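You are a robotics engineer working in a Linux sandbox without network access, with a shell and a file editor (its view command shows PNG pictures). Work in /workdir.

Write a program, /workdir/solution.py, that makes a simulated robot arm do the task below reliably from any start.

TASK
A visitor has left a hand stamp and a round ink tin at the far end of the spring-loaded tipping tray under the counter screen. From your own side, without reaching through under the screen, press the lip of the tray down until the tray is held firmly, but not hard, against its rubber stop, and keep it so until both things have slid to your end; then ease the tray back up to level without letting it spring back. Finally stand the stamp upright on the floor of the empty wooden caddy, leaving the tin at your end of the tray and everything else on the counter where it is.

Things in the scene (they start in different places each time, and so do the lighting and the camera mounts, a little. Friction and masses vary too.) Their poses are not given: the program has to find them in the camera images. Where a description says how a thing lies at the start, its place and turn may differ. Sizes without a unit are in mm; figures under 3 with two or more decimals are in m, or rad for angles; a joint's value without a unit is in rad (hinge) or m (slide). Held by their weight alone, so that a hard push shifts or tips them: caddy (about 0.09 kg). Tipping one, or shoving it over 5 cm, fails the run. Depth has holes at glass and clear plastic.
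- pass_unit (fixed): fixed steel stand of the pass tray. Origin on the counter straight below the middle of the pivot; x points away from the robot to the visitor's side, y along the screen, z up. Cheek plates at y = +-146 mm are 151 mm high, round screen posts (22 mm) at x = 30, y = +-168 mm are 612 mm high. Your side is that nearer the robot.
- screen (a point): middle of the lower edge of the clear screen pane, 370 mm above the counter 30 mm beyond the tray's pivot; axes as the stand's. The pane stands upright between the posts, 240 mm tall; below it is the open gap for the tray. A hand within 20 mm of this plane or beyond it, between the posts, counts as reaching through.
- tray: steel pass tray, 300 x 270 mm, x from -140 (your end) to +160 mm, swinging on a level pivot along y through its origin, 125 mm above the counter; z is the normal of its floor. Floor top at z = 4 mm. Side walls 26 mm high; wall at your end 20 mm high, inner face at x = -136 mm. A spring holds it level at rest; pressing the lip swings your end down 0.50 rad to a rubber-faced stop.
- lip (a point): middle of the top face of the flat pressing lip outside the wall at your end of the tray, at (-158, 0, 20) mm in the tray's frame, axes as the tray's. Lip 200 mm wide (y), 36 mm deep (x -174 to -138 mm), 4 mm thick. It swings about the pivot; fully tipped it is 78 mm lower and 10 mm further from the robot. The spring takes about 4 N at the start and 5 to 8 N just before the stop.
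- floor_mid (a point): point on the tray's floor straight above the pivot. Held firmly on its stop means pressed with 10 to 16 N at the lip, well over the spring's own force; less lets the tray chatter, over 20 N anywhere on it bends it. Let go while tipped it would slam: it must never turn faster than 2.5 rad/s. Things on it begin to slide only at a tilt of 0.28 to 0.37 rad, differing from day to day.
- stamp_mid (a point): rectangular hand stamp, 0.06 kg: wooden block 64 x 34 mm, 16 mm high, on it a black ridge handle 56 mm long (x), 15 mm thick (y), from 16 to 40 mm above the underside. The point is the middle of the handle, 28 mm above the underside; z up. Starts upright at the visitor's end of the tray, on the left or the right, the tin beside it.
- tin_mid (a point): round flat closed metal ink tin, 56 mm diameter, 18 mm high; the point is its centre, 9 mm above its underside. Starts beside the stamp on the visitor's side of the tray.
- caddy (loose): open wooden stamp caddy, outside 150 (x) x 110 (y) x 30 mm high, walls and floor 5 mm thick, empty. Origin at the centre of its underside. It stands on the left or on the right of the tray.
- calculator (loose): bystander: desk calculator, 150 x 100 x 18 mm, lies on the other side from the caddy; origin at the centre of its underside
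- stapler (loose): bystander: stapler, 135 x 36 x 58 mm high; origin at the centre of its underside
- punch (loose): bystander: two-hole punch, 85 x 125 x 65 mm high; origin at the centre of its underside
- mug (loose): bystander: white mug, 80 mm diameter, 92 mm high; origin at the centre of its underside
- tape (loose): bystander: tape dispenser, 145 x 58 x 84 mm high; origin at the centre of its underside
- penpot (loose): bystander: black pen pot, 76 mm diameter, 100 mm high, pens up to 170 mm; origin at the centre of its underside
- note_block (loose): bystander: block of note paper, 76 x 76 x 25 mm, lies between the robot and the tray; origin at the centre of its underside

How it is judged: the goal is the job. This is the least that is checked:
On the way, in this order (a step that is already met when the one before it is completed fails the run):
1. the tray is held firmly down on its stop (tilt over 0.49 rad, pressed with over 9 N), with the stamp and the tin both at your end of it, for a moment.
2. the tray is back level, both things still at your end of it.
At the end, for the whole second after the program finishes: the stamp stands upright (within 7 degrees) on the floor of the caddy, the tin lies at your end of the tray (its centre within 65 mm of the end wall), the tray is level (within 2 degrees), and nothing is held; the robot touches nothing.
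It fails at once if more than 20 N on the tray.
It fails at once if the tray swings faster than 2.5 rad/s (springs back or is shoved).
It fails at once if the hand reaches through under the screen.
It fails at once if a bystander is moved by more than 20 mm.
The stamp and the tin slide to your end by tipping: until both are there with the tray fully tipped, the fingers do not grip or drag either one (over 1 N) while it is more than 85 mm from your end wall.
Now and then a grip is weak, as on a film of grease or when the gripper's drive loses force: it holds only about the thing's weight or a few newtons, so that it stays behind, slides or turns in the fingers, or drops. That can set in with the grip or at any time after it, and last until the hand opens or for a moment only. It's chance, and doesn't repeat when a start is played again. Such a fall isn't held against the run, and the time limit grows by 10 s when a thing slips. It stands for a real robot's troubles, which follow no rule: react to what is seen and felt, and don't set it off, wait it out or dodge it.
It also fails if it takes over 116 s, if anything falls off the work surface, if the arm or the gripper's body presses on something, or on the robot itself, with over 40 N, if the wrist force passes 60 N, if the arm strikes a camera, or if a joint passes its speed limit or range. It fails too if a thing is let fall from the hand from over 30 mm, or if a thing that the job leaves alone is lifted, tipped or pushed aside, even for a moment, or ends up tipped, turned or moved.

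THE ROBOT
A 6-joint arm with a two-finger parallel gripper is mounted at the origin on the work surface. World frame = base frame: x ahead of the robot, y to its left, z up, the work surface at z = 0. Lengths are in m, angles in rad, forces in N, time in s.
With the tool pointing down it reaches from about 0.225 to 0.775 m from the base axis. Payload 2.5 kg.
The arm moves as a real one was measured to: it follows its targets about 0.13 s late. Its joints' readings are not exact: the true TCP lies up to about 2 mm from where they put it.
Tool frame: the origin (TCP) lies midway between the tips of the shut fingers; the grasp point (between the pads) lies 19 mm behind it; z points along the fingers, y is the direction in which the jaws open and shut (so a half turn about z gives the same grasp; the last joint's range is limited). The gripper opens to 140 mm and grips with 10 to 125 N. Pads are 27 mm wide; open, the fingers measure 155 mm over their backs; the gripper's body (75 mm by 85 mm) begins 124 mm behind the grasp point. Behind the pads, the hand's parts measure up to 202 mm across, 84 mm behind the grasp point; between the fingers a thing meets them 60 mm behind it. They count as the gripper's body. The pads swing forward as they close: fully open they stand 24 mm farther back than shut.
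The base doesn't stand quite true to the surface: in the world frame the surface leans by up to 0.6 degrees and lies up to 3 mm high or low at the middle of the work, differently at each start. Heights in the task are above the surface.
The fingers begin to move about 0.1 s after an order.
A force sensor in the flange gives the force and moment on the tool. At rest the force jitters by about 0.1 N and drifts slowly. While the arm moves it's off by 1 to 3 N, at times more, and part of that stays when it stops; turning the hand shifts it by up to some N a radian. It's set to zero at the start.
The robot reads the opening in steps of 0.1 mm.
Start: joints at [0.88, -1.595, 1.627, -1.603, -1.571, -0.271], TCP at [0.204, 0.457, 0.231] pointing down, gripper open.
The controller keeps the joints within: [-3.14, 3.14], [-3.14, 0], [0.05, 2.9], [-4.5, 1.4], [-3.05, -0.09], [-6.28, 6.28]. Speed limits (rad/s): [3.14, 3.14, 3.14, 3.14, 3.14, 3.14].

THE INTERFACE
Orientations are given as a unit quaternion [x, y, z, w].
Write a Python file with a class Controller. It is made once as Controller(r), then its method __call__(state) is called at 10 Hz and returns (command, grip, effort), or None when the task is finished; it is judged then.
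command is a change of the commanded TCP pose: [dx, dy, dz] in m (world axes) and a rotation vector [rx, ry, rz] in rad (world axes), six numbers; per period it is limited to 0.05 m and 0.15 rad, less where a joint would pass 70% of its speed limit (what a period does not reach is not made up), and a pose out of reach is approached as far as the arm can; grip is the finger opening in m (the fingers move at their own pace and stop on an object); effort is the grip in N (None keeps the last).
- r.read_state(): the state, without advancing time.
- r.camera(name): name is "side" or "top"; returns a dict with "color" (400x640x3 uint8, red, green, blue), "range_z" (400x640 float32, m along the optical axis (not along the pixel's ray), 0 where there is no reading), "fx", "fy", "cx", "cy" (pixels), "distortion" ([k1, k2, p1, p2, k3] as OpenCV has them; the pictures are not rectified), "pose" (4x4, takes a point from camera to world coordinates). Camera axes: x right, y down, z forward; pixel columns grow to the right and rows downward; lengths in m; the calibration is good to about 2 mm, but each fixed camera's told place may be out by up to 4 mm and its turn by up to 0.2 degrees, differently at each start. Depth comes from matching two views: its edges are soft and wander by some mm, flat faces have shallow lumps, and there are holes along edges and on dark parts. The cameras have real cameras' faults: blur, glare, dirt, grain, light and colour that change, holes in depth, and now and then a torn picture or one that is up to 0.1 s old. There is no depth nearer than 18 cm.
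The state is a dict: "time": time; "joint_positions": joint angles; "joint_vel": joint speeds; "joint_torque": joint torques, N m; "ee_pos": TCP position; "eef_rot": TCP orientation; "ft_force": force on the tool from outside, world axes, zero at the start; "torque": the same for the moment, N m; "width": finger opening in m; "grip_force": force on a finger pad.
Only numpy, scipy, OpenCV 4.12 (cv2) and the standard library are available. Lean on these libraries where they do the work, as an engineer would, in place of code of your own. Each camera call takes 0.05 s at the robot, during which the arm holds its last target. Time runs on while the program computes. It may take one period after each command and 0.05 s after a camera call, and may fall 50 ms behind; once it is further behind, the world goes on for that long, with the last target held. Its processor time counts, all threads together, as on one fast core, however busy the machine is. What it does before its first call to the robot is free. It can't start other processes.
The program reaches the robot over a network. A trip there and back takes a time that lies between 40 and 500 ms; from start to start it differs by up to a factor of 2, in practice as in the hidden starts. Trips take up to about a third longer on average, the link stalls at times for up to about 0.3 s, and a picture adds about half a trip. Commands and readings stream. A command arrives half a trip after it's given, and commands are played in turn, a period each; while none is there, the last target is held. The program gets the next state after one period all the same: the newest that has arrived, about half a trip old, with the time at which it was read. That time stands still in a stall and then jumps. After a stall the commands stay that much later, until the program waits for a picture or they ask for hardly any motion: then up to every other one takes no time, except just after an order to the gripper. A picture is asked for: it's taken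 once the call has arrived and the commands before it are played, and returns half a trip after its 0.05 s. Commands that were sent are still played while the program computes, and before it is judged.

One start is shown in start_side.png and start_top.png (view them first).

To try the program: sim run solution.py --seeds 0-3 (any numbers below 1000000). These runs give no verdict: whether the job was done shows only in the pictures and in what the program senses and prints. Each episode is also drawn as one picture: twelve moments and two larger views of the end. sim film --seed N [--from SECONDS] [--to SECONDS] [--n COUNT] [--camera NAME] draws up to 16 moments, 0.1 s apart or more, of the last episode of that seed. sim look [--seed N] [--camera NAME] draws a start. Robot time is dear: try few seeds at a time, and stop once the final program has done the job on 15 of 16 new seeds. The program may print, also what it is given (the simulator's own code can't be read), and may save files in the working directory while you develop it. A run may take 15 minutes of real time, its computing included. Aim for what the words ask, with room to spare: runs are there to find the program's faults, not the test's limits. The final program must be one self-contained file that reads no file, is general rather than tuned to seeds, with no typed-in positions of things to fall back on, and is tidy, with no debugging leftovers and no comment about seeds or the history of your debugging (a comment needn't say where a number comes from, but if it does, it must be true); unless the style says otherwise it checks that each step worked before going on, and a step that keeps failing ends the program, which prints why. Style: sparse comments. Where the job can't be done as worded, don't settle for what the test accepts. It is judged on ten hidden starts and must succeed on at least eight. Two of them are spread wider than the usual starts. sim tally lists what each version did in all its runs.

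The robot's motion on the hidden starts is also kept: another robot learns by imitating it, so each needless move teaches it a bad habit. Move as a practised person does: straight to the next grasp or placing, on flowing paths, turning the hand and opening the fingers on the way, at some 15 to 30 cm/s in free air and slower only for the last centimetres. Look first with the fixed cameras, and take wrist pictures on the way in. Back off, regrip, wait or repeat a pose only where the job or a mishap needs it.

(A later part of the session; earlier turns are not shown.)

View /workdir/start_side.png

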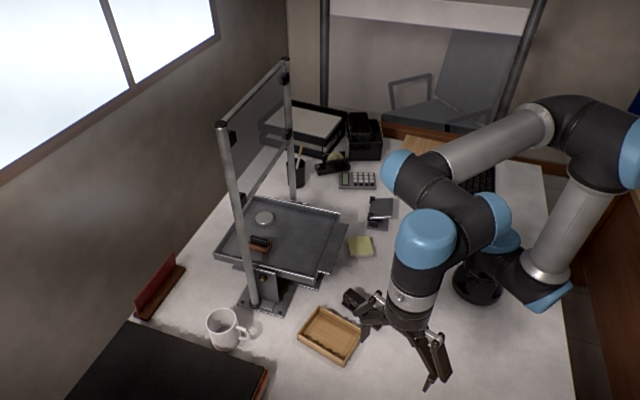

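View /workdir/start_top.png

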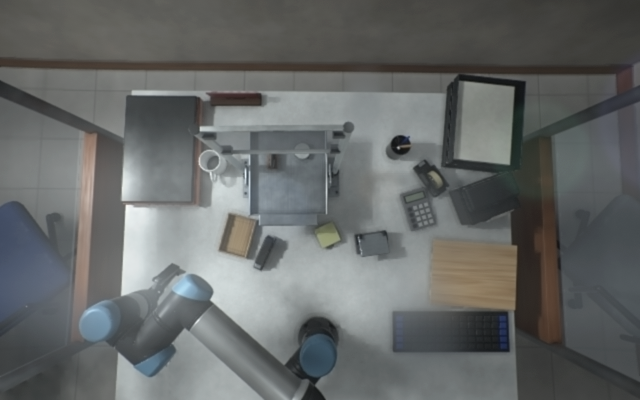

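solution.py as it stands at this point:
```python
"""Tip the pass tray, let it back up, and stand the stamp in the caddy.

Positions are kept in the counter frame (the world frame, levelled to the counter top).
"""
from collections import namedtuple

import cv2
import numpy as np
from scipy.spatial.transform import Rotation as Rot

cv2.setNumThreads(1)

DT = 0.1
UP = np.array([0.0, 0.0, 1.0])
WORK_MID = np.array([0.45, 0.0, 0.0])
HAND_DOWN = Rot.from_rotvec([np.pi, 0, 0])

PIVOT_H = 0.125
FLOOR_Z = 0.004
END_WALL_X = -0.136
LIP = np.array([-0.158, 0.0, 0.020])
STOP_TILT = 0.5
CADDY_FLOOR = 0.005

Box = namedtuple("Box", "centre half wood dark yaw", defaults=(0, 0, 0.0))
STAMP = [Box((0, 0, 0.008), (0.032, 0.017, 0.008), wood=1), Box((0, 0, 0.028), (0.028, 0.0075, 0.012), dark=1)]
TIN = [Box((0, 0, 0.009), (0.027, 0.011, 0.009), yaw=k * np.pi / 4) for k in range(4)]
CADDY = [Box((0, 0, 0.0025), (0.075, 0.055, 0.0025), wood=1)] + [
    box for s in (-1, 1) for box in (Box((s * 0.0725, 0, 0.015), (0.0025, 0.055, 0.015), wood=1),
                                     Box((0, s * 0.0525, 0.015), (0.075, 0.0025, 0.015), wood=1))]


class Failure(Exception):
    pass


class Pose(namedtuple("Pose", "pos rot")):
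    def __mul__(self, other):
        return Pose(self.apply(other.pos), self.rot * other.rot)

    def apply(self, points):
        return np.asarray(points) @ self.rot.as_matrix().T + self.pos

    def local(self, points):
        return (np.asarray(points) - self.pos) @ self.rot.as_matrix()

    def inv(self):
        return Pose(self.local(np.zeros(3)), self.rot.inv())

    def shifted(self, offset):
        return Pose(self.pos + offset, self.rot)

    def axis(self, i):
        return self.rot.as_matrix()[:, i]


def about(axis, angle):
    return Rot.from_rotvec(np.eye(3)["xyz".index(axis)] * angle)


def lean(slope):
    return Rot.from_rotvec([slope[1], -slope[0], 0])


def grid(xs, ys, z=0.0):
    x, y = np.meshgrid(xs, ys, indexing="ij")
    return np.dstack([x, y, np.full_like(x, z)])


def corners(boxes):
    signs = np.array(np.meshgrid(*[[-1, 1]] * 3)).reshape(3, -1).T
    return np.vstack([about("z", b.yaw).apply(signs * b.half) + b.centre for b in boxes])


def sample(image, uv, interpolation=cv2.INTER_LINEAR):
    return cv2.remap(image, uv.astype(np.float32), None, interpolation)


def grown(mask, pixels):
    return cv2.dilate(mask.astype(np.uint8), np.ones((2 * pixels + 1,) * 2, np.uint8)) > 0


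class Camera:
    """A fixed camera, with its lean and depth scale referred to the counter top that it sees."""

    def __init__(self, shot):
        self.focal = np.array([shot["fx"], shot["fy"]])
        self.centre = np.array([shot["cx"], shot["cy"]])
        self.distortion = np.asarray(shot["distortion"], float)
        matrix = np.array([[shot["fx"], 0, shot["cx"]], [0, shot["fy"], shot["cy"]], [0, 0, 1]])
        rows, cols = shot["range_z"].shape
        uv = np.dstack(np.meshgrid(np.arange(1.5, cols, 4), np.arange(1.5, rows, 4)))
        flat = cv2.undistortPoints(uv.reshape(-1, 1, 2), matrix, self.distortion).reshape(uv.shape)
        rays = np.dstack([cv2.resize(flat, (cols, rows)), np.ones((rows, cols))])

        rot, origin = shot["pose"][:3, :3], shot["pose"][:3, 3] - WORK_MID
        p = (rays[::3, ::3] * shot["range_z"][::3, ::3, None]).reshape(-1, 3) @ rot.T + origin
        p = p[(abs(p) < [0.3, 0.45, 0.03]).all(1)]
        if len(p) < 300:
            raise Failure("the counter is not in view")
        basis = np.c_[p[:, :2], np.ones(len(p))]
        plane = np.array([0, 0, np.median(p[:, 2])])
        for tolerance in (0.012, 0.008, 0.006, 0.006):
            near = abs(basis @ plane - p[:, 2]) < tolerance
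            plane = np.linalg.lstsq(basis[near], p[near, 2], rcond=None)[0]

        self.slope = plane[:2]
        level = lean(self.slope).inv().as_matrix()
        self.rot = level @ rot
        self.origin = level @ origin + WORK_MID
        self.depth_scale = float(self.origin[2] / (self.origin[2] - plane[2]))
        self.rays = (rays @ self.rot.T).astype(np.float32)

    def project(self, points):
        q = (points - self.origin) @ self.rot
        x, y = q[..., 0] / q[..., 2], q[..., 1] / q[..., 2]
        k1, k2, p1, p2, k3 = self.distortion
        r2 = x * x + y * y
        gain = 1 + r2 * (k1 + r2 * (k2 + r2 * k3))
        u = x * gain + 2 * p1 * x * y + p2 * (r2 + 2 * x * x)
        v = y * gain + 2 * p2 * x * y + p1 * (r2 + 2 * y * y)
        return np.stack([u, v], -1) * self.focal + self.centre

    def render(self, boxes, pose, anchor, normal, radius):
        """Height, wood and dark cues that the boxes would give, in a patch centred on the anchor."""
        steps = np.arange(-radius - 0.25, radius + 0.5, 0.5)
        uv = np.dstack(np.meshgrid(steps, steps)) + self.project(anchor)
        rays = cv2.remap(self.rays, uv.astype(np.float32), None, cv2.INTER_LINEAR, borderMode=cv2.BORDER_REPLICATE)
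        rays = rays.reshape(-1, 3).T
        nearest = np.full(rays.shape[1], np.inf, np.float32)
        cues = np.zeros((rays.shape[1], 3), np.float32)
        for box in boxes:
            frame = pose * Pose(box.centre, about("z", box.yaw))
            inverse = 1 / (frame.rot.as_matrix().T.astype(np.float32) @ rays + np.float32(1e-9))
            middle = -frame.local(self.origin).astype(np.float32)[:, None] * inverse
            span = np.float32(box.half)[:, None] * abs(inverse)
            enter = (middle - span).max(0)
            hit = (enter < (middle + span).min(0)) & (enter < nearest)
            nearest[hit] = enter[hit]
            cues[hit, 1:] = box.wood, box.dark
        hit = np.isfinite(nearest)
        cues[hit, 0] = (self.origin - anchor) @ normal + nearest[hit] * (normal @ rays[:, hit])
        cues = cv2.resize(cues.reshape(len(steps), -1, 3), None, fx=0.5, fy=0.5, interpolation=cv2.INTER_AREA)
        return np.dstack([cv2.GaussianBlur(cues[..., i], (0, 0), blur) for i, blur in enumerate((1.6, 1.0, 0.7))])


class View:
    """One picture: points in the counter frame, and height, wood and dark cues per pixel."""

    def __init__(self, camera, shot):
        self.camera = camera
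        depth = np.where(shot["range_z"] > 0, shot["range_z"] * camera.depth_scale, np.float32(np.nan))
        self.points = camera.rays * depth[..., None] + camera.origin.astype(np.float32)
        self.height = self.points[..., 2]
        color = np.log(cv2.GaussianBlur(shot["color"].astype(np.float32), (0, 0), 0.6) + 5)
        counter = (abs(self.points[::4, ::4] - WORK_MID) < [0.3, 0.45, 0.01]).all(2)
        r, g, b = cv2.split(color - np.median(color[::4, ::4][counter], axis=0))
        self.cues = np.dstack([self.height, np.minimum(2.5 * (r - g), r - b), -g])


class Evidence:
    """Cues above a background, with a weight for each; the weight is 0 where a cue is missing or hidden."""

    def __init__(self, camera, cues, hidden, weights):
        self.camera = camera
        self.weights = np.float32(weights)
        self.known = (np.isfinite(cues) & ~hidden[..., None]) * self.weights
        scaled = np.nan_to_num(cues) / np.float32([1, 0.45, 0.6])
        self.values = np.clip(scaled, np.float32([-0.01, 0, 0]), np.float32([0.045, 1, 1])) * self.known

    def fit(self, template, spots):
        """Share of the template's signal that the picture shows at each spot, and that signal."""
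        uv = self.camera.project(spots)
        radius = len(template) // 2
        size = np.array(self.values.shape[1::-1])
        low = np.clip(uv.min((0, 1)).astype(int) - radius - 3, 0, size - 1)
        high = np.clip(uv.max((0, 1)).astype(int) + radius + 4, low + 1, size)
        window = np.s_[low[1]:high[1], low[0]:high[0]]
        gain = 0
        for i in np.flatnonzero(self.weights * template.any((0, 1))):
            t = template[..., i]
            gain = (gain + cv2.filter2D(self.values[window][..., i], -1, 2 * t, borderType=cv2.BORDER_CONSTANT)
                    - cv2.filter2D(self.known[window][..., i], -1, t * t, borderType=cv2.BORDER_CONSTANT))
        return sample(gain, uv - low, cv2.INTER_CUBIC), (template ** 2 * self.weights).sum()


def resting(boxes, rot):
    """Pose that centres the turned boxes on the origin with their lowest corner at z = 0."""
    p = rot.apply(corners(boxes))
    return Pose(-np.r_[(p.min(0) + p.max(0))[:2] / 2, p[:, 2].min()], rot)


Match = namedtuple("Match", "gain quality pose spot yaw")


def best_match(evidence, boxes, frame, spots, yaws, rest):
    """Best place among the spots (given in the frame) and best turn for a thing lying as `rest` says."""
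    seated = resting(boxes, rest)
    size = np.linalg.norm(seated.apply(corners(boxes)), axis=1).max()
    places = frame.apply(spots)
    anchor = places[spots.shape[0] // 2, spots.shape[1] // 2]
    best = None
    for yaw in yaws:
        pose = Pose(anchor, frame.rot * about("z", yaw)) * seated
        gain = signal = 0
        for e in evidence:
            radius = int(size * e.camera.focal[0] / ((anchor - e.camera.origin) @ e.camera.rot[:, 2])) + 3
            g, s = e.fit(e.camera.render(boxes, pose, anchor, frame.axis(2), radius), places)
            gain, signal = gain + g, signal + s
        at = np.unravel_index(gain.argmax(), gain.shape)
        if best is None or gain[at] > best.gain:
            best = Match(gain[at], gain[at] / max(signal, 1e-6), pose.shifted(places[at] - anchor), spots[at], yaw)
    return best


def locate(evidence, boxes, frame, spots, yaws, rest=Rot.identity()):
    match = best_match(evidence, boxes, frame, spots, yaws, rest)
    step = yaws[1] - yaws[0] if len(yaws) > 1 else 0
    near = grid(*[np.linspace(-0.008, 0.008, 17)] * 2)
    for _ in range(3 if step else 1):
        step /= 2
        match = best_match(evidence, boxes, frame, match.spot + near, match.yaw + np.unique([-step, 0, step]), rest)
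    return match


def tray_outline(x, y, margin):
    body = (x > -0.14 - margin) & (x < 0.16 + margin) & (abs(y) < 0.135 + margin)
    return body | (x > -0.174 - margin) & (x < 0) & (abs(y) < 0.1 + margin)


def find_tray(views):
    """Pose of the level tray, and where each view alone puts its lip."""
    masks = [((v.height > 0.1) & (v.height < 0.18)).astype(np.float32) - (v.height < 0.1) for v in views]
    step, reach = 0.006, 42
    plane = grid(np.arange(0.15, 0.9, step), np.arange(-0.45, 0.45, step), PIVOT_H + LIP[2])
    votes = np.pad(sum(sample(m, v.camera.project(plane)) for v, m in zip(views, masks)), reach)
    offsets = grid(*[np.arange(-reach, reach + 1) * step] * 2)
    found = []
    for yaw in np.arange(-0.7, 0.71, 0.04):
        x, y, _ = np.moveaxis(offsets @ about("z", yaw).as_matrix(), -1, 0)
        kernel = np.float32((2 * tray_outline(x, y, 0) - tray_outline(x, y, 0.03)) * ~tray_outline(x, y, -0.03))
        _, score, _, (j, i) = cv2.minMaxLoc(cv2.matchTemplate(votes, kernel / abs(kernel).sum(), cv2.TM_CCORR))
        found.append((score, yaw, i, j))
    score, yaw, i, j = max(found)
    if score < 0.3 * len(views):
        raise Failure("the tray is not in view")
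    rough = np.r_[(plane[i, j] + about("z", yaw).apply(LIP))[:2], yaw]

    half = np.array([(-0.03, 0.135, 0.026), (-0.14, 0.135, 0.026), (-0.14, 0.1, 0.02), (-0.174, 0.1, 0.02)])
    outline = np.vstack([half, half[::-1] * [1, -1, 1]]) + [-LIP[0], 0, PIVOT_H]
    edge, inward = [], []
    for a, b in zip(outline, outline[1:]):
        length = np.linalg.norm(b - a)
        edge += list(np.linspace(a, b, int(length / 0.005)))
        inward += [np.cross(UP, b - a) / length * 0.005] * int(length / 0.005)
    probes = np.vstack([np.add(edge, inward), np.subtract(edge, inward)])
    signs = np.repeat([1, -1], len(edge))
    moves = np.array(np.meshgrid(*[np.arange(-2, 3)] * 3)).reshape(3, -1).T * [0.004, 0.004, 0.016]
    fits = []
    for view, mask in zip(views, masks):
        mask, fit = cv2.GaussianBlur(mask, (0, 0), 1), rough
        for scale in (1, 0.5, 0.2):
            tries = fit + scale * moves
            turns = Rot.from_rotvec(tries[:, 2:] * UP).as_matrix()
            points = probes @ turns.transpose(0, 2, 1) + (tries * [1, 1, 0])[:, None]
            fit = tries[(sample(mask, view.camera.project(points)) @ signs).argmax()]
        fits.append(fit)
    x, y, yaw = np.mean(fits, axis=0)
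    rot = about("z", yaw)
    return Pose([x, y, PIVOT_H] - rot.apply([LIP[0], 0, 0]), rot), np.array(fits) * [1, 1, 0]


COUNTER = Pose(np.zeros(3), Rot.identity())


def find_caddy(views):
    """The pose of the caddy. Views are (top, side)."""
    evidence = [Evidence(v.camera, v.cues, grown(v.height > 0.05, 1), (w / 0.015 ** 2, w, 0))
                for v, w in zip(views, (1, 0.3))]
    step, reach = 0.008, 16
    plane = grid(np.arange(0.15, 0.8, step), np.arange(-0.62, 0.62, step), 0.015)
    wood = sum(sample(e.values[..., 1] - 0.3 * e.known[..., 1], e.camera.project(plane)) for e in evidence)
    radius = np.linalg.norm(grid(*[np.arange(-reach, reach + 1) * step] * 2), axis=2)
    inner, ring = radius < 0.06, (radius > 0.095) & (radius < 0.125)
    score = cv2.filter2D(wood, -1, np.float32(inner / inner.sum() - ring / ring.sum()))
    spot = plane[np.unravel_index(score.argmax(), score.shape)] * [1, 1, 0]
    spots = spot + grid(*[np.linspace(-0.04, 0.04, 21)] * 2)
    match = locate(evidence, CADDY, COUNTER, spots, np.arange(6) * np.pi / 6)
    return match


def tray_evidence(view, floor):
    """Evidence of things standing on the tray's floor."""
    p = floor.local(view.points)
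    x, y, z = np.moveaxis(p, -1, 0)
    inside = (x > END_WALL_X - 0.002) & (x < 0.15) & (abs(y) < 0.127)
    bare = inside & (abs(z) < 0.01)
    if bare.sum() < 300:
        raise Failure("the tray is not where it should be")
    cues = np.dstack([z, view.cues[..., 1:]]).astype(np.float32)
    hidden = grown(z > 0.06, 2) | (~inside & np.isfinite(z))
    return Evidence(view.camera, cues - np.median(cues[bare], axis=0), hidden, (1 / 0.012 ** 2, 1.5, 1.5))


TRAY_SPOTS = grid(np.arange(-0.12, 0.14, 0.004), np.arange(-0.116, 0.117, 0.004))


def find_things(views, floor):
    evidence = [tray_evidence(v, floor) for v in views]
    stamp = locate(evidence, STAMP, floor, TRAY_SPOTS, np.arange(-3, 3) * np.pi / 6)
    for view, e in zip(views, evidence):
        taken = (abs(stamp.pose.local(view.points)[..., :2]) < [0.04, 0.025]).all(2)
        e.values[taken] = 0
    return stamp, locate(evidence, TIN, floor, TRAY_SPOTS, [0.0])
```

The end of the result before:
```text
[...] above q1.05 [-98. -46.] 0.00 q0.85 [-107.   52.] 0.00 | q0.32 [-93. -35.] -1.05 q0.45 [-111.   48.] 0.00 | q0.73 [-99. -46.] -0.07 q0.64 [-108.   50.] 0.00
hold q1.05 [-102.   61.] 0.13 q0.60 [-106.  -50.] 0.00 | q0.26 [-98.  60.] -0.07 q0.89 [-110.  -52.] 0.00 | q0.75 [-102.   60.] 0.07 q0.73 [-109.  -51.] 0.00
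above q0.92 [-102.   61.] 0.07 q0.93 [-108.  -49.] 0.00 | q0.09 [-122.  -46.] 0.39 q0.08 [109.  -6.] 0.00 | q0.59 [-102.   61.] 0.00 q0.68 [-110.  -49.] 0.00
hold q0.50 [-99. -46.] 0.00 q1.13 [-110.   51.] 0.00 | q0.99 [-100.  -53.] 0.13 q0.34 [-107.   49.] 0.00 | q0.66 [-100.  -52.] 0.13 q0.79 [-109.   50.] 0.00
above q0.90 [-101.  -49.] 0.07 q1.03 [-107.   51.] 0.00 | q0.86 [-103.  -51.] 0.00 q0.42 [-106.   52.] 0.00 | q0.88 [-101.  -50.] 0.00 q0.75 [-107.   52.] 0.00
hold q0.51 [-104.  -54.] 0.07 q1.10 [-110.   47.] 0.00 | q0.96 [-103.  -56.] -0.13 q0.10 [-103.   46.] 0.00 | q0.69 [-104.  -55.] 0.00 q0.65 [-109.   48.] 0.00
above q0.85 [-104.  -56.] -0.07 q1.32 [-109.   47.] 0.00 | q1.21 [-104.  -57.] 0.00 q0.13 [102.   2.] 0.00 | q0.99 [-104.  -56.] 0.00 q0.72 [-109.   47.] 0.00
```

```bash
cd /workdir; python3 - <<'E'
s=open('solution.py').read()
s=s[:s.index('COUNTER = Pose')]
s=s.replace('''        """Share of the template's signal that the picture shows at each spot, and that signal."""''','''        """At each spot: how much the template explains, and how much of it could be seen."""''')
s=s.replace('''        gain = 0
        for i in np.flatnonzero(self.weights * template.any((0, 1))):
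            t = template[..., i]
            gain = (gain + cv2.filter2D(self.values[window][..., i], -1, 2 * t, borderType=cv2.BORDER_CONSTANT)
                    - cv2.filter2D(self.known[window][..., i], -1, t * t, borderType=cv2.BORDER_CONSTANT))
        return sample(gain, uv - low, cv2.INTER_CUBIC), (template ** 2 * self.weights).sum()
''','''        overlap, seen = np.zeros((2, *(high - low)[::-1]), np.float32)
        for i in np.flatnonzero(template.any((0, 1))):
            t = template[..., i]
            overlap += cv2.filter2D(self.values[window][..., i], -1, t, borderType=cv2.BORDER_CONSTANT)
            seen += cv2.filter2D(self.known[window][..., i], -1, t * t, borderType=cv2.BORDER_CONSTANT)
        return sample(2 * overlap - seen, uv - low, cv2.INTER_CUBIC), sample(seen, uv - low)
''')
s=s.replace('''        gain = signal = 0
''','''        gain = seen = whole = 0
''')
s=s.replace('''            g, s = e.fit(e.camera.render(boxes, pose, anchor, frame.axis(2), radius), places)
            gain, signal = gain + g, signal + s
''','''            template = e.camera.render(boxes, pose, anchor, frame.axis(2), radius)
            g, s = e.fit(template, places)
            gain, seen, whole = gain + g, seen + s, whole + (template ** 2 * e.weights).sum()
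''')
s=s.replace('''            best = Match(gain[at], gain[at] / max(signal, 1e-6), pose.shifted(places[at] - anchor), spots[at], yaw)
''','''            quality = gain[at] / max(seen[at], 0.3 * whole, 1e-6)
            best = Match(gain[at], quality, pose.shifted(places[at] - anchor), spots[at], yaw)
''')
s=s.replace('''def about(axis''','''COUNTER = Pose(np.zeros(3), Rot.identity())


def about(axis''')
s=s.replace('''Box = namedtuple''','''FINGER_HALF = 0.0135
WRIST_BACK = 0.344
GRIP_EFFORT = 14.0
GRASP_HEIGHT = 0.022

HOLD_FORCE = 13.0
PEAK_FORCE = 15.0
ARM_STIFFNESS = 35e3
PRESS_STIFFNESS = 10e3  # arm and rubber stop in series
STOP_MARGIN = 0.004

SPEED = 0.28
ACCEL = 0.8
BRAKE = 0.35
TURN_RATE = 1.1
MIN_QUALITY = 0.35

Box = namedtuple''')
s+='''def find_caddy(top, side):
    evidence = [Evidence(v.camera, v.cues * np.float32([1, 1.4, 1]), grown(v.height > 0.05, 1), (w / 0.015 ** 2, w, 0))
                for v, w in ((top, 1), (side, 0.25))]
    step, reach = 0.008, 16
    plane = grid(np.arange(0.1, 0.8, step), np.arange(-0.62, 0.62, step), 0.015)
    wood = sum(sample(e.values[..., 1] - 0.3 * e.known[..., 1], e.camera.project(plane)) for e in evidence)
    radius = np.linalg.norm(grid(*[np.arange(-reach, reach + 1) * step] * 2), axis=2)
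    inner, ring = radius < 0.06, (radius > 0.095) & (radius < 0.125)
    score = cv2.filter2D(wood, -1, np.float32(inner / inner.sum() - ring / ring.sum()))
    spot = plane[np.unravel_index(score.argmax(), score.shape)] * [1, 1, 0]
    match = locate(evidence, CADDY, COUNTER, spot + grid(*[np.linspace(-0.04, 0.04, 21)] * 2), np.arange(6) * np.pi / 6)
    if match.quality < 0.2:
        raise Failure("the caddy is not in view")
    return match.pose


def tray_floor(tray, tilt):
    return tray * Pose(np.zeros(3), about("y", -tilt)) * COUNTER.shifted(UP * FLOOR_Z)


def find_on_tray(views, floor):
    """The upright stamp, the tin, and by how much the tray's tilt differs from that of `floor`."""
    evidence, tilts = [], []
    for view in views:
        x, y, z = np.moveaxis(floor.local(view.points), -1, 0)
        inside = (x > END_WALL_X - 0.002) & (x < 0.15) & (abs(y) < 0.127)
        bare = inside & (abs(z) < 0.012) & (x > -0.06)
        if bare.sum() > 200:
            cues = np.dstack([z, view.cues[..., 1:]]).astype(np.float32)
            hidden = grown(z > 0.06, 2) | (~inside & np.isfinite(z))
            evidence.append(Evidence(view.camera, cues - np.median(cues[bare], axis=0), hidden, STAMP_WEIGHTS))
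            tilts.append((np.polyfit(x[bare], z[bare], 1)[0], bare.sum() * x[bare].var(), view))
    if not evidence:
        raise Failure("the tray does not lie as it should")
    spots = grid(np.arange(-0.12, 0.14, 0.004), np.arange(-0.116, 0.117, 0.004))
    stamp = locate(evidence, STAMP, floor, spots, np.arange(-3, 3) * np.pi / 6)
    tilt, weight, views = zip(*tilts)
    if stamp.quality > MIN_QUALITY:
        for view, e in zip(views, evidence):
            e.values[(abs(stamp.pose.local(view.points)[..., :2]) < [0.04, 0.025]).all(2)] = 0
    return stamp, locate(evidence, TIN, floor, spots, [0.0]), np.average(tilt, weights=weight)


def tilt_of(pose):
    return np.arccos(np.clip(pose.axis(2)[2], -1, 1))


def line(a, b):
    return np.linspace(a, b, int(np.linalg.norm(np.subtract(b, a)) / 0.006) + 2)


def rim(x0, x1, y, z):
    ends = [(x0, -y, z), (x1, -y, z), (x1, y, z), (x0, y, z)]
    return np.vstack([line(a, b) for a, b in zip(ends, ends[1:] + ends[:1])])


def hand_boxes(opening):
    """Fingers, their linkage and the wrist, as (centre, half size) in the tool frame."""
    w = opening / 2
    parts = [(pad_retreat(opening), 0.045, 0.014, w + 0.01), (0.045, 0.08, 0.016, w + 0.033),
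             (0.08, 0.145, 0.022, 0.065 + 0.52 * w), (0.145, 0.41, 0.048, 0.048)]
    return [((0, 0, -(a + b) / 2), (x, y, (b - a) / 2)) for a, b, x, y in parts]


def pad_retreat(opening):
    return 0.024 * (opening / 0.14) ** 2


class Scene:
    """The counter as first seen: the tray, the caddy and what else stands in the way."""

    def __init__(self, shots):
        self.cameras = [Camera(s) for s in shots]
        self.tray, lips = find_tray(self.views(shots))
        for camera, lip in zip(self.cameras, lips):
            camera.origin = camera.origin + lips.mean(0) - lip
        self.first = self.views(shots)
        self.caddy = find_caddy(*self.first)

        top = self.first[0]
        height = cv2.medianBlur(np.nan_to_num(top.height), 3)
        p = top.points[(height > 0.012) & (height < 0.22) & (abs(top.height - height) < 0.01)]
        p = p[(abs(p - WORK_MID)[:, :2] < [0.45, 0.65]).all(1)]
        p = p[~self.over_tray(p, 0.01) & ~self.over_caddy(p, 0.012)]
        self.clutter = p[np.unique((p // 0.008) @ [1e6, 1e3, 1], return_index=True)[1]]
        posts = [line((x, y, -PIVOT_H), (x, y, 0.49)) for x in (0.019, 0.041) for y in (-0.179, -0.157, 0.157, 0.179)]
        screen = grid(np.arange(0, 0.49, 0.02), np.arange(-0.16, 0.17, 0.02), 0.01).reshape(-1, 3)[:, ::-1]
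        walls = [rim(END_WALL_X, 0.16, 0.133, 0.022), rim(-0.174, -0.14, 0.1, LIP[2])]
        self.obstacles = np.vstack([self.clutter, self.tray.apply(np.vstack(posts + walls + [screen])),
                                    self.caddy.apply(rim(-0.071, 0.071, 0.051, 0.03))])

    def views(self, shots):
        return [View(camera, shot) for camera, shot in zip(self.cameras, shots)]

    def over_tray(self, points, margin=0.0):
        p = self.tray.local(points)
        return tray_outline(p[..., 0], p[..., 1], margin)

    def over_caddy(self, points, margin=0.0):
        return (abs(self.caddy.local(points)[..., :2]) < np.add([0.075, 0.055], margin)).all(-1)

    def support(self, spot):
        """Height of whatever a thing at this spot rests on."""
        if self.over_tray(spot):
            return PIVOT_H + FLOOR_Z
        if self.over_caddy(spot):
            return CADDY_FLOOR
        under = self.clutter[np.linalg.norm((self.clutter - spot)[:, :2], axis=1) < 0.016]
        return np.median(under[:, 2]) if len(under) > 8 else 0.0

    def clearance(self, hand, opening, load=None):
        """Gap between obstacles and the hand with its load (the stamp's pose in the tool frame), up to 30 mm."""
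        if not 0.26 < np.linalg.norm((hand.pos - WRIST_BACK * hand.axis(2))[:2]) < 0.76:
            return -1.0
        p = hand.local(self.obstacles)
        p = p[(abs(p[:, 0]) < 0.08) & (abs(p[:, 1]) < 0.13) & (p[:, 2] < 0.07)]
        parts = [(p, box) for box in hand_boxes(opening)]
        if load:
            parts += [(load.local(p), box[:2]) for box in STAMP]
        gaps = [np.linalg.norm(np.maximum(abs(q - centre) - half, 0), axis=1) for q, (centre, half) in parts]
        return np.concatenate(gaps).min(initial=0.03)

    def find_stamp(self, views, tin):
        """The stamp wherever and however it lies, from what has changed since the first look."""
        evidence, marks = [], []
        for view, first in zip(views, self.first):
            before = np.where((first.height > 0.22)[..., None], np.float32(0), first.cues)
            change = view.cues - before
            change[..., 1:] -= np.median(change[::4, ::4, 1:], axis=(0, 1))
            hidden = grown((change[..., 0] > 0.075) | (view.height > 0.22), 2)
            hidden |= np.linalg.norm(view.points - tin, axis=2) < 0.036
            e = Evidence(view.camera, change, hidden, STAMP_WEIGHTS)
            wooden = before[..., 1] > 0.2
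            e.known[wooden, 1] = e.values[wooden, 1] = 0
            evidence.append(e)
            raised, tinted = (cv2.GaussianBlur(c, (0, 0), 3) for c in (e.values[..., 0], e.values[..., 1:].sum(2)))
            mark = np.maximum(raised - 0.004 * STAMP_WEIGHTS[0], 0) * tinted
            near = (abs(view.points - WORK_MID)[..., :2] < [0.35, 0.6]).all(2) & (view.height > 0) & ~hidden
            marks.append(view.points[np.unravel_index((mark * near).argmax(), mark.shape)])
        matches = []
        for mark in marks[:1] if np.linalg.norm(marks[0] - marks[1]) < 0.03 else marks:
            if np.isfinite(mark).all():
                spots = np.r_[mark[:2], self.support(mark)] + grid(*[np.linspace(-0.033, 0.033, 23)] * 2)
                for rest, turns, odds in STAMP_RESTS:
                    match = locate(evidence, STAMP, COUNTER, spots, np.arange(turns) * np.pi / 6, rest)
                    if match.quality > MIN_QUALITY:
                        matches.append((match.gain * odds, match.pose))
        return max(matches, key=lambda m: m[0])[1] if matches else None

    def stands_in_caddy(self, stamp):
        return tilt_of(stamp) < 0.1 and self.over_caddy(stamp.apply(corners(STAMP)), 0.002).all()

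    def choose_grasp(self, stamp, hand):
        """Hand pose, width of the stamp there, and opening. A fallen stamp is taken aslant, to be turned up."""
        options = []
        if tilt_of(stamp) < 0.1:
            tips = stamp.apply(UP * GRASP_HEIGHT)
            options += [(tips, stamp.axis(1), 0, 0.015, 0.05, 0), (tips, stamp.axis(1), 0, 0.015, 0.036, 0.003),
                        (tips, stamp.axis(0), 0, 0.056, 0.08, 0.006)]
        else:
            hinge = np.cross(stamp.axis(2), UP)
            hinge = hinge / np.linalg.norm(hinge) if np.linalg.norm(hinge) > 0.1 else stamp.axis(0)
            width = np.ptp(corners(STAMP) @ stamp.rot.inv().apply(hinge))
            options += [(stamp.apply(UP * 0.015), hinge, slant, width, width + 0.028, 0.012 * (0.8 - slant))
                        for slant in (0.8, 0.65, 0.5, 0.35, 0.0)]
        scored = []
        for tips, jaws, slant, width, opening, cost in options:
            z = Rot.from_rotvec(-slant * jaws).apply(-UP)
            y = jaws * np.copysign(1, jaws @ hand.axis(1))
            pose = Pose(tips + z * pad_retreat(width), Rot.from_matrix(np.c_[np.cross(y, z), y, z]))
            scored.append((min(self.clearance(pose, opening), 0.012) - cost, pose, width, opening))
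        score, pose, width, opening = max(scored, key=lambda s: s[0])
        if self.clearance(pose, opening) <= 0:
            raise Failure("the stamp lies where the hand cannot get at it")
        return pose, width, opening

    def choose_place(self, stamp, grasp, opening):
        """Hand pose for standing the stamp in the caddy or, if a slanted hand has no room there, on the counter."""
        load = grasp.inv() * stamp
        hinge = grasp.axis(1) * np.copysign(1, grasp.axis(1) @ np.cross(stamp.axis(2), UP))
        slant = np.pi - tilt_of(grasp)
        rot = Rot.from_rotvec(hinge * min(tilt_of(stamp), slant + 0.95)) * stamp.rot
        heading = self.caddy.rot.inv().apply(hinge)
        rot = about("z", -np.arctan2(heading[1], heading[0])) * rot
        spots = [(self.caddy.apply([x, y, CADDY_FLOOR]), 0.15 * np.hypot(x, y))
                 for x in (0, -0.02, 0.02) for y in (0, -0.012, 0.012)]
        if tilt_of(stamp) > 0.1:
            around = (stamp.pos * [1, 1, 0] + grid(*[np.linspace(-0.18, 0.18, 7)] * 2)).reshape(-1, 3)
            spots += [(p, 0.006 + 0.02 * np.linalg.norm(p - stamp.pos)) for p in around
                      if 0.25 < p[0] < 0.6 and abs(p[1]) < 0.45 and not self.over_tray(p, 0.05)
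                      and not self.over_caddy(p, 0.04) and self.support(p) == 0]
        scored = []
        for quarter in range(4):
            seated = resting(STAMP, about("z", quarter * np.pi / 2) * rot) * load.inv()
            turn = (seated.rot * grasp.rot.inv()).magnitude()
            for spot, cost in spots:
                pose = seated.shifted(spot)
                gap = self.clearance(pose, opening, load)
                scored.append((min(gap, 0.016) - cost - 0.003 * turn, gap, pose))
        _, gap, pose = max(scored, key=lambda s: s[0])
        if gap <= 0:
            raise Failure("there is no room to set the stamp down")
        return pose

    def route(self, start, goal, opening, load=None, rise=0.048):
        """A rounded path up, across and down that keeps clear of things."""
        across = (goal.pos - start.pos) * [1, 1, 0]
        lowest = max(start.pos[2] + rise, goal.pos[2] + 0.045)
        ways = []
        for extra, inward, reach in [(e, i, r) for e in (0, 0.04, 0.09, 0.16) for i in (0, 0.1) for r in (0.25, 0.04)]:
            top = lowest + extra
            points = [start.pos, np.r_[start.pos[:2], top], np.r_[goal.pos[:2], top], goal.pos]
            if inward:
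                middle = (points[1] + points[2]) / 2
                points.insert(2, middle - inward * self.tray.axis(0))
            path = Path(points, start.rot, goal.rot, reach)
            poses = [path.at(s) for s in np.arange(0, path.length, 0.02)]
            gap = min([self.clearance(p, opening, load) for p in poses
                       if min(np.linalg.norm((p.pos - end.pos)[:2]) for end in (start, goal)) > 0.012], default=0.03)
            if gap > 0.012:
                return path
            ways.append((gap - 0.02 * path.length, gap, path))
        _, gap, path = max(ways, key=lambda w: w[0])
        if gap <= 0:
            raise Failure("there is no free way for the hand")
        return path


class Path:
    """A polyline with rounded corners; the hand turns between the first and the last straight piece."""

    STRAIGHT = 0.024

    def __init__(self, points, rot_from, rot_to, reach=0.25):
        points = [p for i, p in enumerate(points) if i == 0 or np.linalg.norm(p - points[i - 1]) > 1e-4]
        curve = [points[0]]
        t = np.linspace(0, 1, 60)[:, None]
        for i in range(1, len(points) - 1):
            ends = []
            for j in (i - 1, i + 1):
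                leg = points[j] - points[i]
                length = np.linalg.norm(leg)
                room = max(length - self.STRAIGHT, 0.3 * length) if j in (0, len(points) - 1) else length / 2
                ends.append(points[i] + leg / length * min(room, reach))
            curve += list((1 - t) ** 2 * ends[0] + 2 * t * (1 - t) * points[i] + t ** 2 * ends[1])
        curve = np.array(curve + [points[-1]])
        along = np.r_[0, np.linalg.norm(np.diff(curve, axis=0), axis=1).cumsum()]
        self.length = max(along[-1], 1e-4)
        self.s = np.linspace(0, self.length, int(self.length / 0.001) + 3)
        self.points = np.column_stack([np.interp(self.s, along, c) for c in curve.T])
        self.rot, self.turn = rot_from, (rot_to * rot_from.inv()).as_rotvec()
        skip = min(self.STRAIGHT, self.length / 4)
        u = np.clip((self.s - skip) / (self.length - 2 * skip), 0, 1)
        self.share = u * u * (3 - 2 * u)

    def at(self, s):
        return Pose(np.array([np.interp(s, self.s, c) for c in self.points.T]),
                    Rot.from_rotvec(self.turn * np.interp(s, self.s, self.share)) * self.rot)

    def poses(self, first_speed=0.0, last_speed=0.0):
        """One pose for each control period."""
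        ds = self.s[1]
        bend = np.linalg.norm(np.gradient(np.gradient(self.points, ds, axis=0), ds, axis=0), axis=1)
        spin = np.gradient(self.share, ds) * np.linalg.norm(self.turn)
        v = np.minimum.reduce([np.sqrt(ACCEL / (bend + 1e-6)), TURN_RATE / (spin + 1e-6),
                               np.sqrt(last_speed ** 2 + 2 * BRAKE * (self.length - self.s))]).clip(0, SPEED)
        v[0] = first_speed
        ramp = 2 * ACCEL * self.s
        squared = np.minimum.accumulate(v ** 2 - ramp) + ramp
        v = np.sqrt(np.maximum(np.minimum.accumulate((squared + ramp)[::-1])[::-1] - ramp, 0))
        times = np.r_[0, (2 * ds / (v[1:] + v[:-1])).cumsum()]
        ticks = np.linspace(0, times[-1], int(np.ceil(times[-1] / DT)) + 1)[1:]
        return [self.at(s) for s in np.interp(ticks, times, self.s)]


class Controller:
    def __init__(self, r):
        self.r = r
        self.job = self.run()
        self.world = COUNTER
        self.opening = 0.0
        self.target = None
        self.speed = 0.0

    def __call__(self, state):
        self.state = state
        try:
            return next(self.job, None)
        except Failure as reason:
            print("stopped:", reason)
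            return None

    @property
    def hand(self):
        return self.world.inv() * self.target

    @property
    def measured(self):
        return self.world.local(self.state["ee_pos"])

    @property
    def force(self):
        return np.array(self.state["ft_force"])

    def command(self, hand):
        target = self.world * hand
        change = np.r_[target.pos - self.target.pos, (target.rot * self.target.rot.inv()).as_rotvec()]
        self.target, self.speed = target, np.linalg.norm(change[:3]) / DT
        return change, self.opening, GRIP_EFFORT

    def pictures(self):
        shots = [self.r.camera(name) for name in ("top", "side")]
        self.state, self.speed = self.r.read_state(), 0.0
        return shots

    def look(self):
        return self.scene.views(self.pictures())

    def follow(self, path, last_speed=0.0, until=lambda: False):
        """Returns whether the end was reached."""
        rest = self.force
        for pose in path.poses(self.speed, last_speed):
            if until():
                return False
            if np.linalg.norm(self.force - rest) > 35:
                raise Failure("the hand ran into something")
            yield self.command(pose)
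        return True

    def rise(self, height):
        hand = self.hand
        upright = Rot.align_vectors([-UP], [hand.axis(2)])[0] * hand.rot
        yield from self.follow(Path([hand.pos, hand.pos + UP * height], hand.rot, upright))

    def run(self):
        self.target = Pose(np.array(self.state["ee_pos"]), Rot.from_quat(self.state["eef_rot"]))
        self.survey()
        self.home = self.hand
        yield from self.press()
        stamp = yield from self.hold()
        if not (yield from self.ease_up()):
            yield from self.rise(0.05)
            stamp = yield from self.search()
        for _ in range(6):
            yield from self.move_stamp(stamp)
            stamp = yield from self.search()
            if self.scene.stands_in_caddy(stamp):
                print("done: the stamp stands in the caddy")
                return
        raise Failure("the stamp could not be stood in the caddy")

    def survey(self):
        for tries_left in (2, 1, 0):
            try:
                self.scene = Scene(self.pictures())
                break
            except Failure:
                if not tries_left:
                    raise
        rot = lean(np.mean([camera.slope for camera in self.scene.cameras], axis=0))
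        self.world = Pose(WORK_MID - rot.apply(WORK_MID), rot)

    # The press is steered by its stroke: the distance along the lip's arc, 0 with the tray level.

    def on_lip(self, stroke):
        edge = about("y", stroke / LIP[0]).apply(LIP)
        return self.scene.tray * Pose(edge - [FINGER_HALF, 0, 0], HAND_DOWN)

    @property
    def stroke(self):
        x, _, z = self.scene.tray.local(self.measured) + [FINGER_HALF, 0, 0]
        return LIP[0] * (np.arctan2(z, -x) - np.arctan2(LIP[2], -LIP[0]))

    @property
    def lip_force(self):
        return (self.force - self.force_zero) @ tray_floor(self.scene.tray, self.stroke / -LIP[0]).axis(2)

    def push(self, stroke):
        self.pushed = stroke
        return self.command(self.on_lip(stroke))

    def find_touch(self, felt):
        """Strokes just before and after the finger met the lip, from the step in the force."""
        felt = np.array([row for row in felt if -0.03 < row[0] < 0.03])
        lift = felt[:, 3]
        splits = [i for i in range(1, len(felt)) if felt[i, 0] > -0.012 and felt[i - 1, 0] < 0.012]
        i = min(splits, key=lambda i: lift[:i].var() * i + lift[i:].var() * (len(lift) - i), default=None)
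        if i is None or np.median(lift[i:]) - np.median(lift[:i]) < 1.8:
            return None
        self.force_zero = np.median(felt[max(i - 5, 0):i, 1:], axis=0)
        return felt[i - 1, 0], felt[i, 0]

    def press(self):
        full = STOP_TILT * -LIP[0]
        felt = []

        def feel():
            felt.append(np.r_[self.stroke, self.force])

        self.pushed = -0.006
        yield from self.follow(self.scene.route(self.hand, self.on_lip(self.pushed), 0.0, rise=0), 0.025, feel)

        touch, goal = None, full - 0.016
        for _ in range(100):
            feel()
            if touch is None and self.stroke > 0.014:
                touch = self.find_touch(felt)
                if touch is None:
                    yield from self.ease_up()
                    raise Failure("the finger did not meet the lip")
                self.touch = np.mean(touch)
                goal = full + touch[0] * np.cos(STOP_TILT) - STOP_MARGIN
            if touch and goal - self.pushed < 0.0005:
                break
            limit = 0.02 if self.pushed < 0.004 else min(self.speed + 0.025, 0.07)
            yield self.push(self.pushed + min(limit * DT, 0.4 * (goal - self.pushed)))
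        else:
            raise Failure("the arm does not follow")

        # The readings come late and the stop is stiff, so the command never leads
        # the measured stroke by more than the force that can be afforded.
        firm = 0
        for _ in range(250):
            force = self.lip_force
            firm = firm + 1 if force > HOLD_FORCE - 2.5 else 0
            wanted = HOLD_FORCE if firm else PEAK_FORCE
            allowed = self.stroke + force / ARM_STIFFNESS + (wanted - force) / PRESS_STIFFNESS
            yield self.push(np.clip(allowed, self.pushed - (0.0005 if firm else 0), self.pushed + 0.0004))
            if firm == 2:
                return
            if self.pushed > goal + 0.02:
                break
        yield from self.ease_up()
        raise Failure("the tray did not come to its stop")

    def hold(self):
        """Keeps the tray on its stop until both things are down; returns where the stamp will stand once level."""
        floor = tray_floor(self.scene.tray, STOP_TILT)
        deadline = self.state["time"] + 25
        before = np.full(2, np.inf)
        while self.state["time"] < deadline:
            stamp, tin, _ = find_on_tray(self.look(), floor)
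            gaps = np.array([floor.local(m.pose.apply(corners(boxes)))[:, 0].min() - END_WALL_X
                             if m.quality > MIN_QUALITY else np.inf for m, boxes in ((stamp, STAMP), (tin, TIN))])
            arrived = all(gap < 0.009 or gap < 0.025 and old - gap < 0.004 for gap, old in zip(gaps, before))
            before = gaps
            error = HOLD_FORCE - self.lip_force
            if abs(error) > 1.7:
                yield self.push(self.pushed + np.clip(0.8 * error / PRESS_STIFFNESS, -0.0006, 0.0003))
            elif arrived:
                level = tray_floor(self.scene.tray, 0)
                self.tin = level.apply(tin.spot + TIN[0].centre)
                # Squaring the stamp to the tray draws its corner away from the end wall.
                return level * Pose(stamp.spot, about("z", stamp.yaw if abs(stamp.yaw) > 0.3 else 0))
            else:
                yield self.push(self.pushed)
        yield from self.ease_up()
        raise Failure("the stamp and the tin did not both slide down")

    def ease_up(self):
        """Lets the tray up; returns whether it was felt to follow the finger."""
        forces = []
        while self.pushed > self.touch - 0.004:
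            speed = min(self.speed + 0.025, 0.075, 0.035 + 2 * max(self.pushed - self.touch, 0))
            yield self.push(self.pushed - speed * DT)
            forces.append(self.lip_force)
        self.world = self.world.shifted(-UP * self.touch)
        return np.median(forces[-3:]) > 0.5

    def move_stamp(self, stamp):
        grasp, width, opening = self.scene.choose_grasp(stamp, self.hand)
        release = min(opening, width + 0.022)
        self.opening = opening
        yield from self.follow(self.scene.route(self.hand, grasp, opening, rise=0.03))

        self.opening = 0.0
        yield self.command(grasp)
        place = self.scene.choose_place(stamp, grasp, release)
        yield self.command(grasp)
        way = self.scene.route(grasp, place.shifted(UP * 0.003), width, grasp.inv() * stamp)
        held = yield from self.wait_for_grip(width)

        def lost():
            return self.state["width"] < held / 2

        if not held:
            print("the grip did not take")
        elif (yield from self.follow(way, 0.01, lost)):
            yield from self.set_down(place)
        else:
            print("the stamp slipped from the fingers")
        yield from self.let_go(release)
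        yield from self.rise(np.clip(0.21 - self.hand.pos[2], 0.04, 0.11))

    def wait_for_grip(self, width):
        """The width held, or 0 if the fingers hold nothing like the stamp."""
        before = np.inf
        for _ in range(25):
            now = self.state["width"]
            if now < width / 2:
                break
            if now < width + 0.007 and before - now < 0.0005 and self.state["grip_force"] > 0.5 * GRIP_EFFORT:
                return now
            before = now
            yield self.command(self.hand)
        return 0.0

    def set_down(self, place):
        rest = self.force
        for height in np.arange(0.0026, -0.003, -0.0004):
            yield self.command(place.shifted(UP * height))
            if self.force[2] - rest[2] > 2.5:
                break

    def let_go(self, opening):
        self.opening = opening
        for _ in range(3):
            yield self.command(self.hand)

    def search(self):
        """Finds the stamp, moving the arm out of view if need be, and checks the tray and the tin."""
        for tries in range(4):
            if tries == 2:
                yield from self.follow(self.scene.route(self.hand, self.home, self.opening, rise=0))
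            views = self.look()
            _, tin, tilt = find_on_tray(views, tray_floor(self.scene.tray, 0))
            stamp = self.scene.find_stamp(views, self.tin)
            if abs(tilt) > 0.035:
                problem = "the tray is not level"
            elif tin.quality < MIN_QUALITY or tin.spot[0] > END_WALL_X + 0.065:
                problem = "the tin is not at the near end of the tray"
            elif stamp is None:
                problem = "the stamp is nowhere to be seen"
            else:
                return stamp
        raise Failure(problem)
'''
s=s.replace('''

class Failure''','''STAMP_WEIGHTS = (1 / 0.012 ** 2, 1.5, 1.5)
# Ways the stamp can lie: turn from upright, distinct twelfths of a turn about the vertical, credence.
STAMP_RESTS = [(Rot.identity(), 6, 1.0), (Rot.from_rotvec([np.pi / 2, 0, 0]), 12, 0.93),
               (Rot.from_rotvec([1.95, 0, 0]), 12, 0.93), (Rot.from_rotvec([0, 1.65, 0]), 12, 0.88),
               (Rot.from_rotvec([np.pi, 0, 0]), 6, 0.88)]


class Failure''',1)
s=s.replace("        self.speed = 0.0\n\n    def __call__","        self.speed = 0.0\n        self.touch = 0.0\n        self.force_zero = np.zeros(3)\n\n    def __call__")
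open('solution.py','w').write(s)
E
cat > harness.txt <<'E'


import pickle as _pk, time as _t
_Base = Controller
class Controller(_Base):
    def __init__(s, r):
        super().__init__(r); s.log=[]; s.shots=[]; s.ev={}
    def phase(s):
        g=s.job; n=[]
        while g is not None and g.gi_frame is not None: n.append(g.gi_code.co_name); g=g.gi_yieldfrom
        return '/'.join(n[1:])
    def pictures(s):
        sh=super().pictures(); s.shots.append((s.state['time'],sh)); return sh
    def inject(s,c): return c
    def __call__(s, st):
        t=_t.process_time()
        try: c=super().__call__(st)
        except Exception:
            import traceback; print(traceback.format_exc()); c=None
        if c is not None: c=s.inject(c)
        ok=hasattr(s,'scene')
        s.log.append(dict(st=st,ph=s.phase(),cmd=s.target.pos.copy(),op=s.opening,cpu=_t.process_time()-t,
            stroke=s.stroke if ok else 0,lf=s.lip_force if ok else 0,pushed=getattr(s,'pushed',0),hand=s.hand.pos,meas=s.measured))
        if c is None:
            name='data/run_%d.pkl'%_t.time_ns()
            _pk.dump(dict(log=s.log,shots=s.shots,touch=s.touch),open(name,'wb'))
            L=s.log; ph=[l['ph'] for l in L]
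            print(name,' '.join('%s@%.1f'%(p.split('/')[-1] or 'end',l['st']['time']) for i,(p,l) in enumerate(zip(ph,L)) if i==0 or p!=ph[i-1]))
            pr=[l for l in L if l['ph'] in('press','hold')]; up=[l for l in L if l['ph']=='ease_up']
            if pr and up:
                h=up[1]; stop=h['stroke']-(h['lf']-6.5)/14e3
                print('tray',s.scene.tray.pos[:2].round(3),'caddy',s.scene.caddy.pos[:2].round(3),'touch %.1f stop-expected %.1f peak %.1f hold %.1f release %.1f'%(s.touch*1e3,(stop-.079-s.touch*.878)*1e3,max(l['lf'] for l in pr+up),h['lf'],up[-1]['lf']),'looks',len(s.shots))
            sd=[l for l in L if l['ph'].split('/')[-1] in('set_down','let_go')]
            if sd:
                f0=sd[0]['st']['ft_force'][2]
                print('set',' '.join('%.1f:%.1f'%((l['meas'][2]-.027)*1e3,l['st']['ft_force'][2]-f0) for l in sd[4:]))
            ca=[l for l in L if l['ph']=='move_stamp/follow' and l['op']==0]
            if ca: print('carry w',[round(f(l['st']['width'] for l in ca)*1e3,1) for f in(min,max)],'g',[round(f(l['st']['grip_force'] for l in ca),1) for f in(min,max)],'cpu',[(l['ph'],round(l['cpu'],2)) for l in L if l['cpu']>.08])
        return c
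E
cat > mk.sh <<'E'
cat solution.py harness.txt > dev.py
E
sh mk.sh; sim run dev.py --seeds 0-1
```

```text
seed 0: ran (33.67 s, 3.77 s of it while the program computed)
  peaks (forces smoothed over 0.04 s; joint_speed as a share of its limit): {'wrist_N': 27.92, 'joint_speed': 0.27}
  printed:
    the grip did not take
    done: the stamp stands in the caddy
    data/run_1799226353703424047.pkl follow@0.0 press@3.5 ease_up@11.9 follow@14.3 move_stamp@15.6 wait_for_grip@15.8 follow@16.2 set_down@18.7 let_go@19.8 follow@20.1 follow@21.1 move_stamp@27.6 wait_for_grip@27.8 let_go@28.3 follow@28.4 end@29.6
    tray [ 0.59  -0.046] caddy [0.524 0.268] touch -3.7 stop-expected 3.4 peak 13.6 hold 12.6 release 3.0 looks 4
    set 3.0:0.2 2.2:0.2 1.8:-0.2 1.4:-0.1 1.0:0.3 0.7:-0.0 0.2:-0.2 -0.1:7.6 -0.1:12.9 -0.2:19.5 27.1:0.8 27.1:0.7 27.1:0.9
    carry w [14.2, 14.2] g [17.2, 17.4] cpu [('press/follow', 0.31), ('ease_up', 0.24), ('move_stamp/follow', 1.34), ('', 1.53)]
seed 1: ran (33.56 s, 3.52 s of it while the program computed)
  peaks (forces smoothed over 0.04 s; joint_speed as a share of its limit): {'wrist_N': 32.41, 'joint_speed': 0.56}
  printed:
    the grip did not take
    done: the stamp stands in the caddy
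    data/run_1799226356901443045.pkl follow@0.0 press@3.6 ease_up@12.7 follow@15.3 move_stamp@16.7 wait_for_grip@16.8 follow@17.5 set_down@19.9 let_go@20.9 follow@21.2 follow@22.2 move_stamp@27.2 wait_for_grip@27.4 let_go@28.1 follow@28.4 end@29.6
    tray [0.612 0.081] caddy [ 0.501 -0.285] touch -0.3 stop-expected 3.3 peak 13.7 hold 13.6 release 2.3 looks 4
    set 5.6:0.5 2.9:0.3 2.2:0.2 1.7:0.7 1.3:0.7 1.0:1.1 0.6:1.2 0.2:5.2 0.1:11.9 0.0:17.2 30.9:0.8 30.9:0.7 30.9:0.9
    carry w [14.2, 14.2] g [17.3, 17.6] cpu [('press/follow', 0.27), ('ease_up', 0.25), ('move_stamp/follow', 1.34), ('', 1.35)]
seed 0 drawn, picture: /workdir/pics/film_14_0.png
seed 1 drawn, picture: /workdir/pics/film_14_1.png
2 run
```

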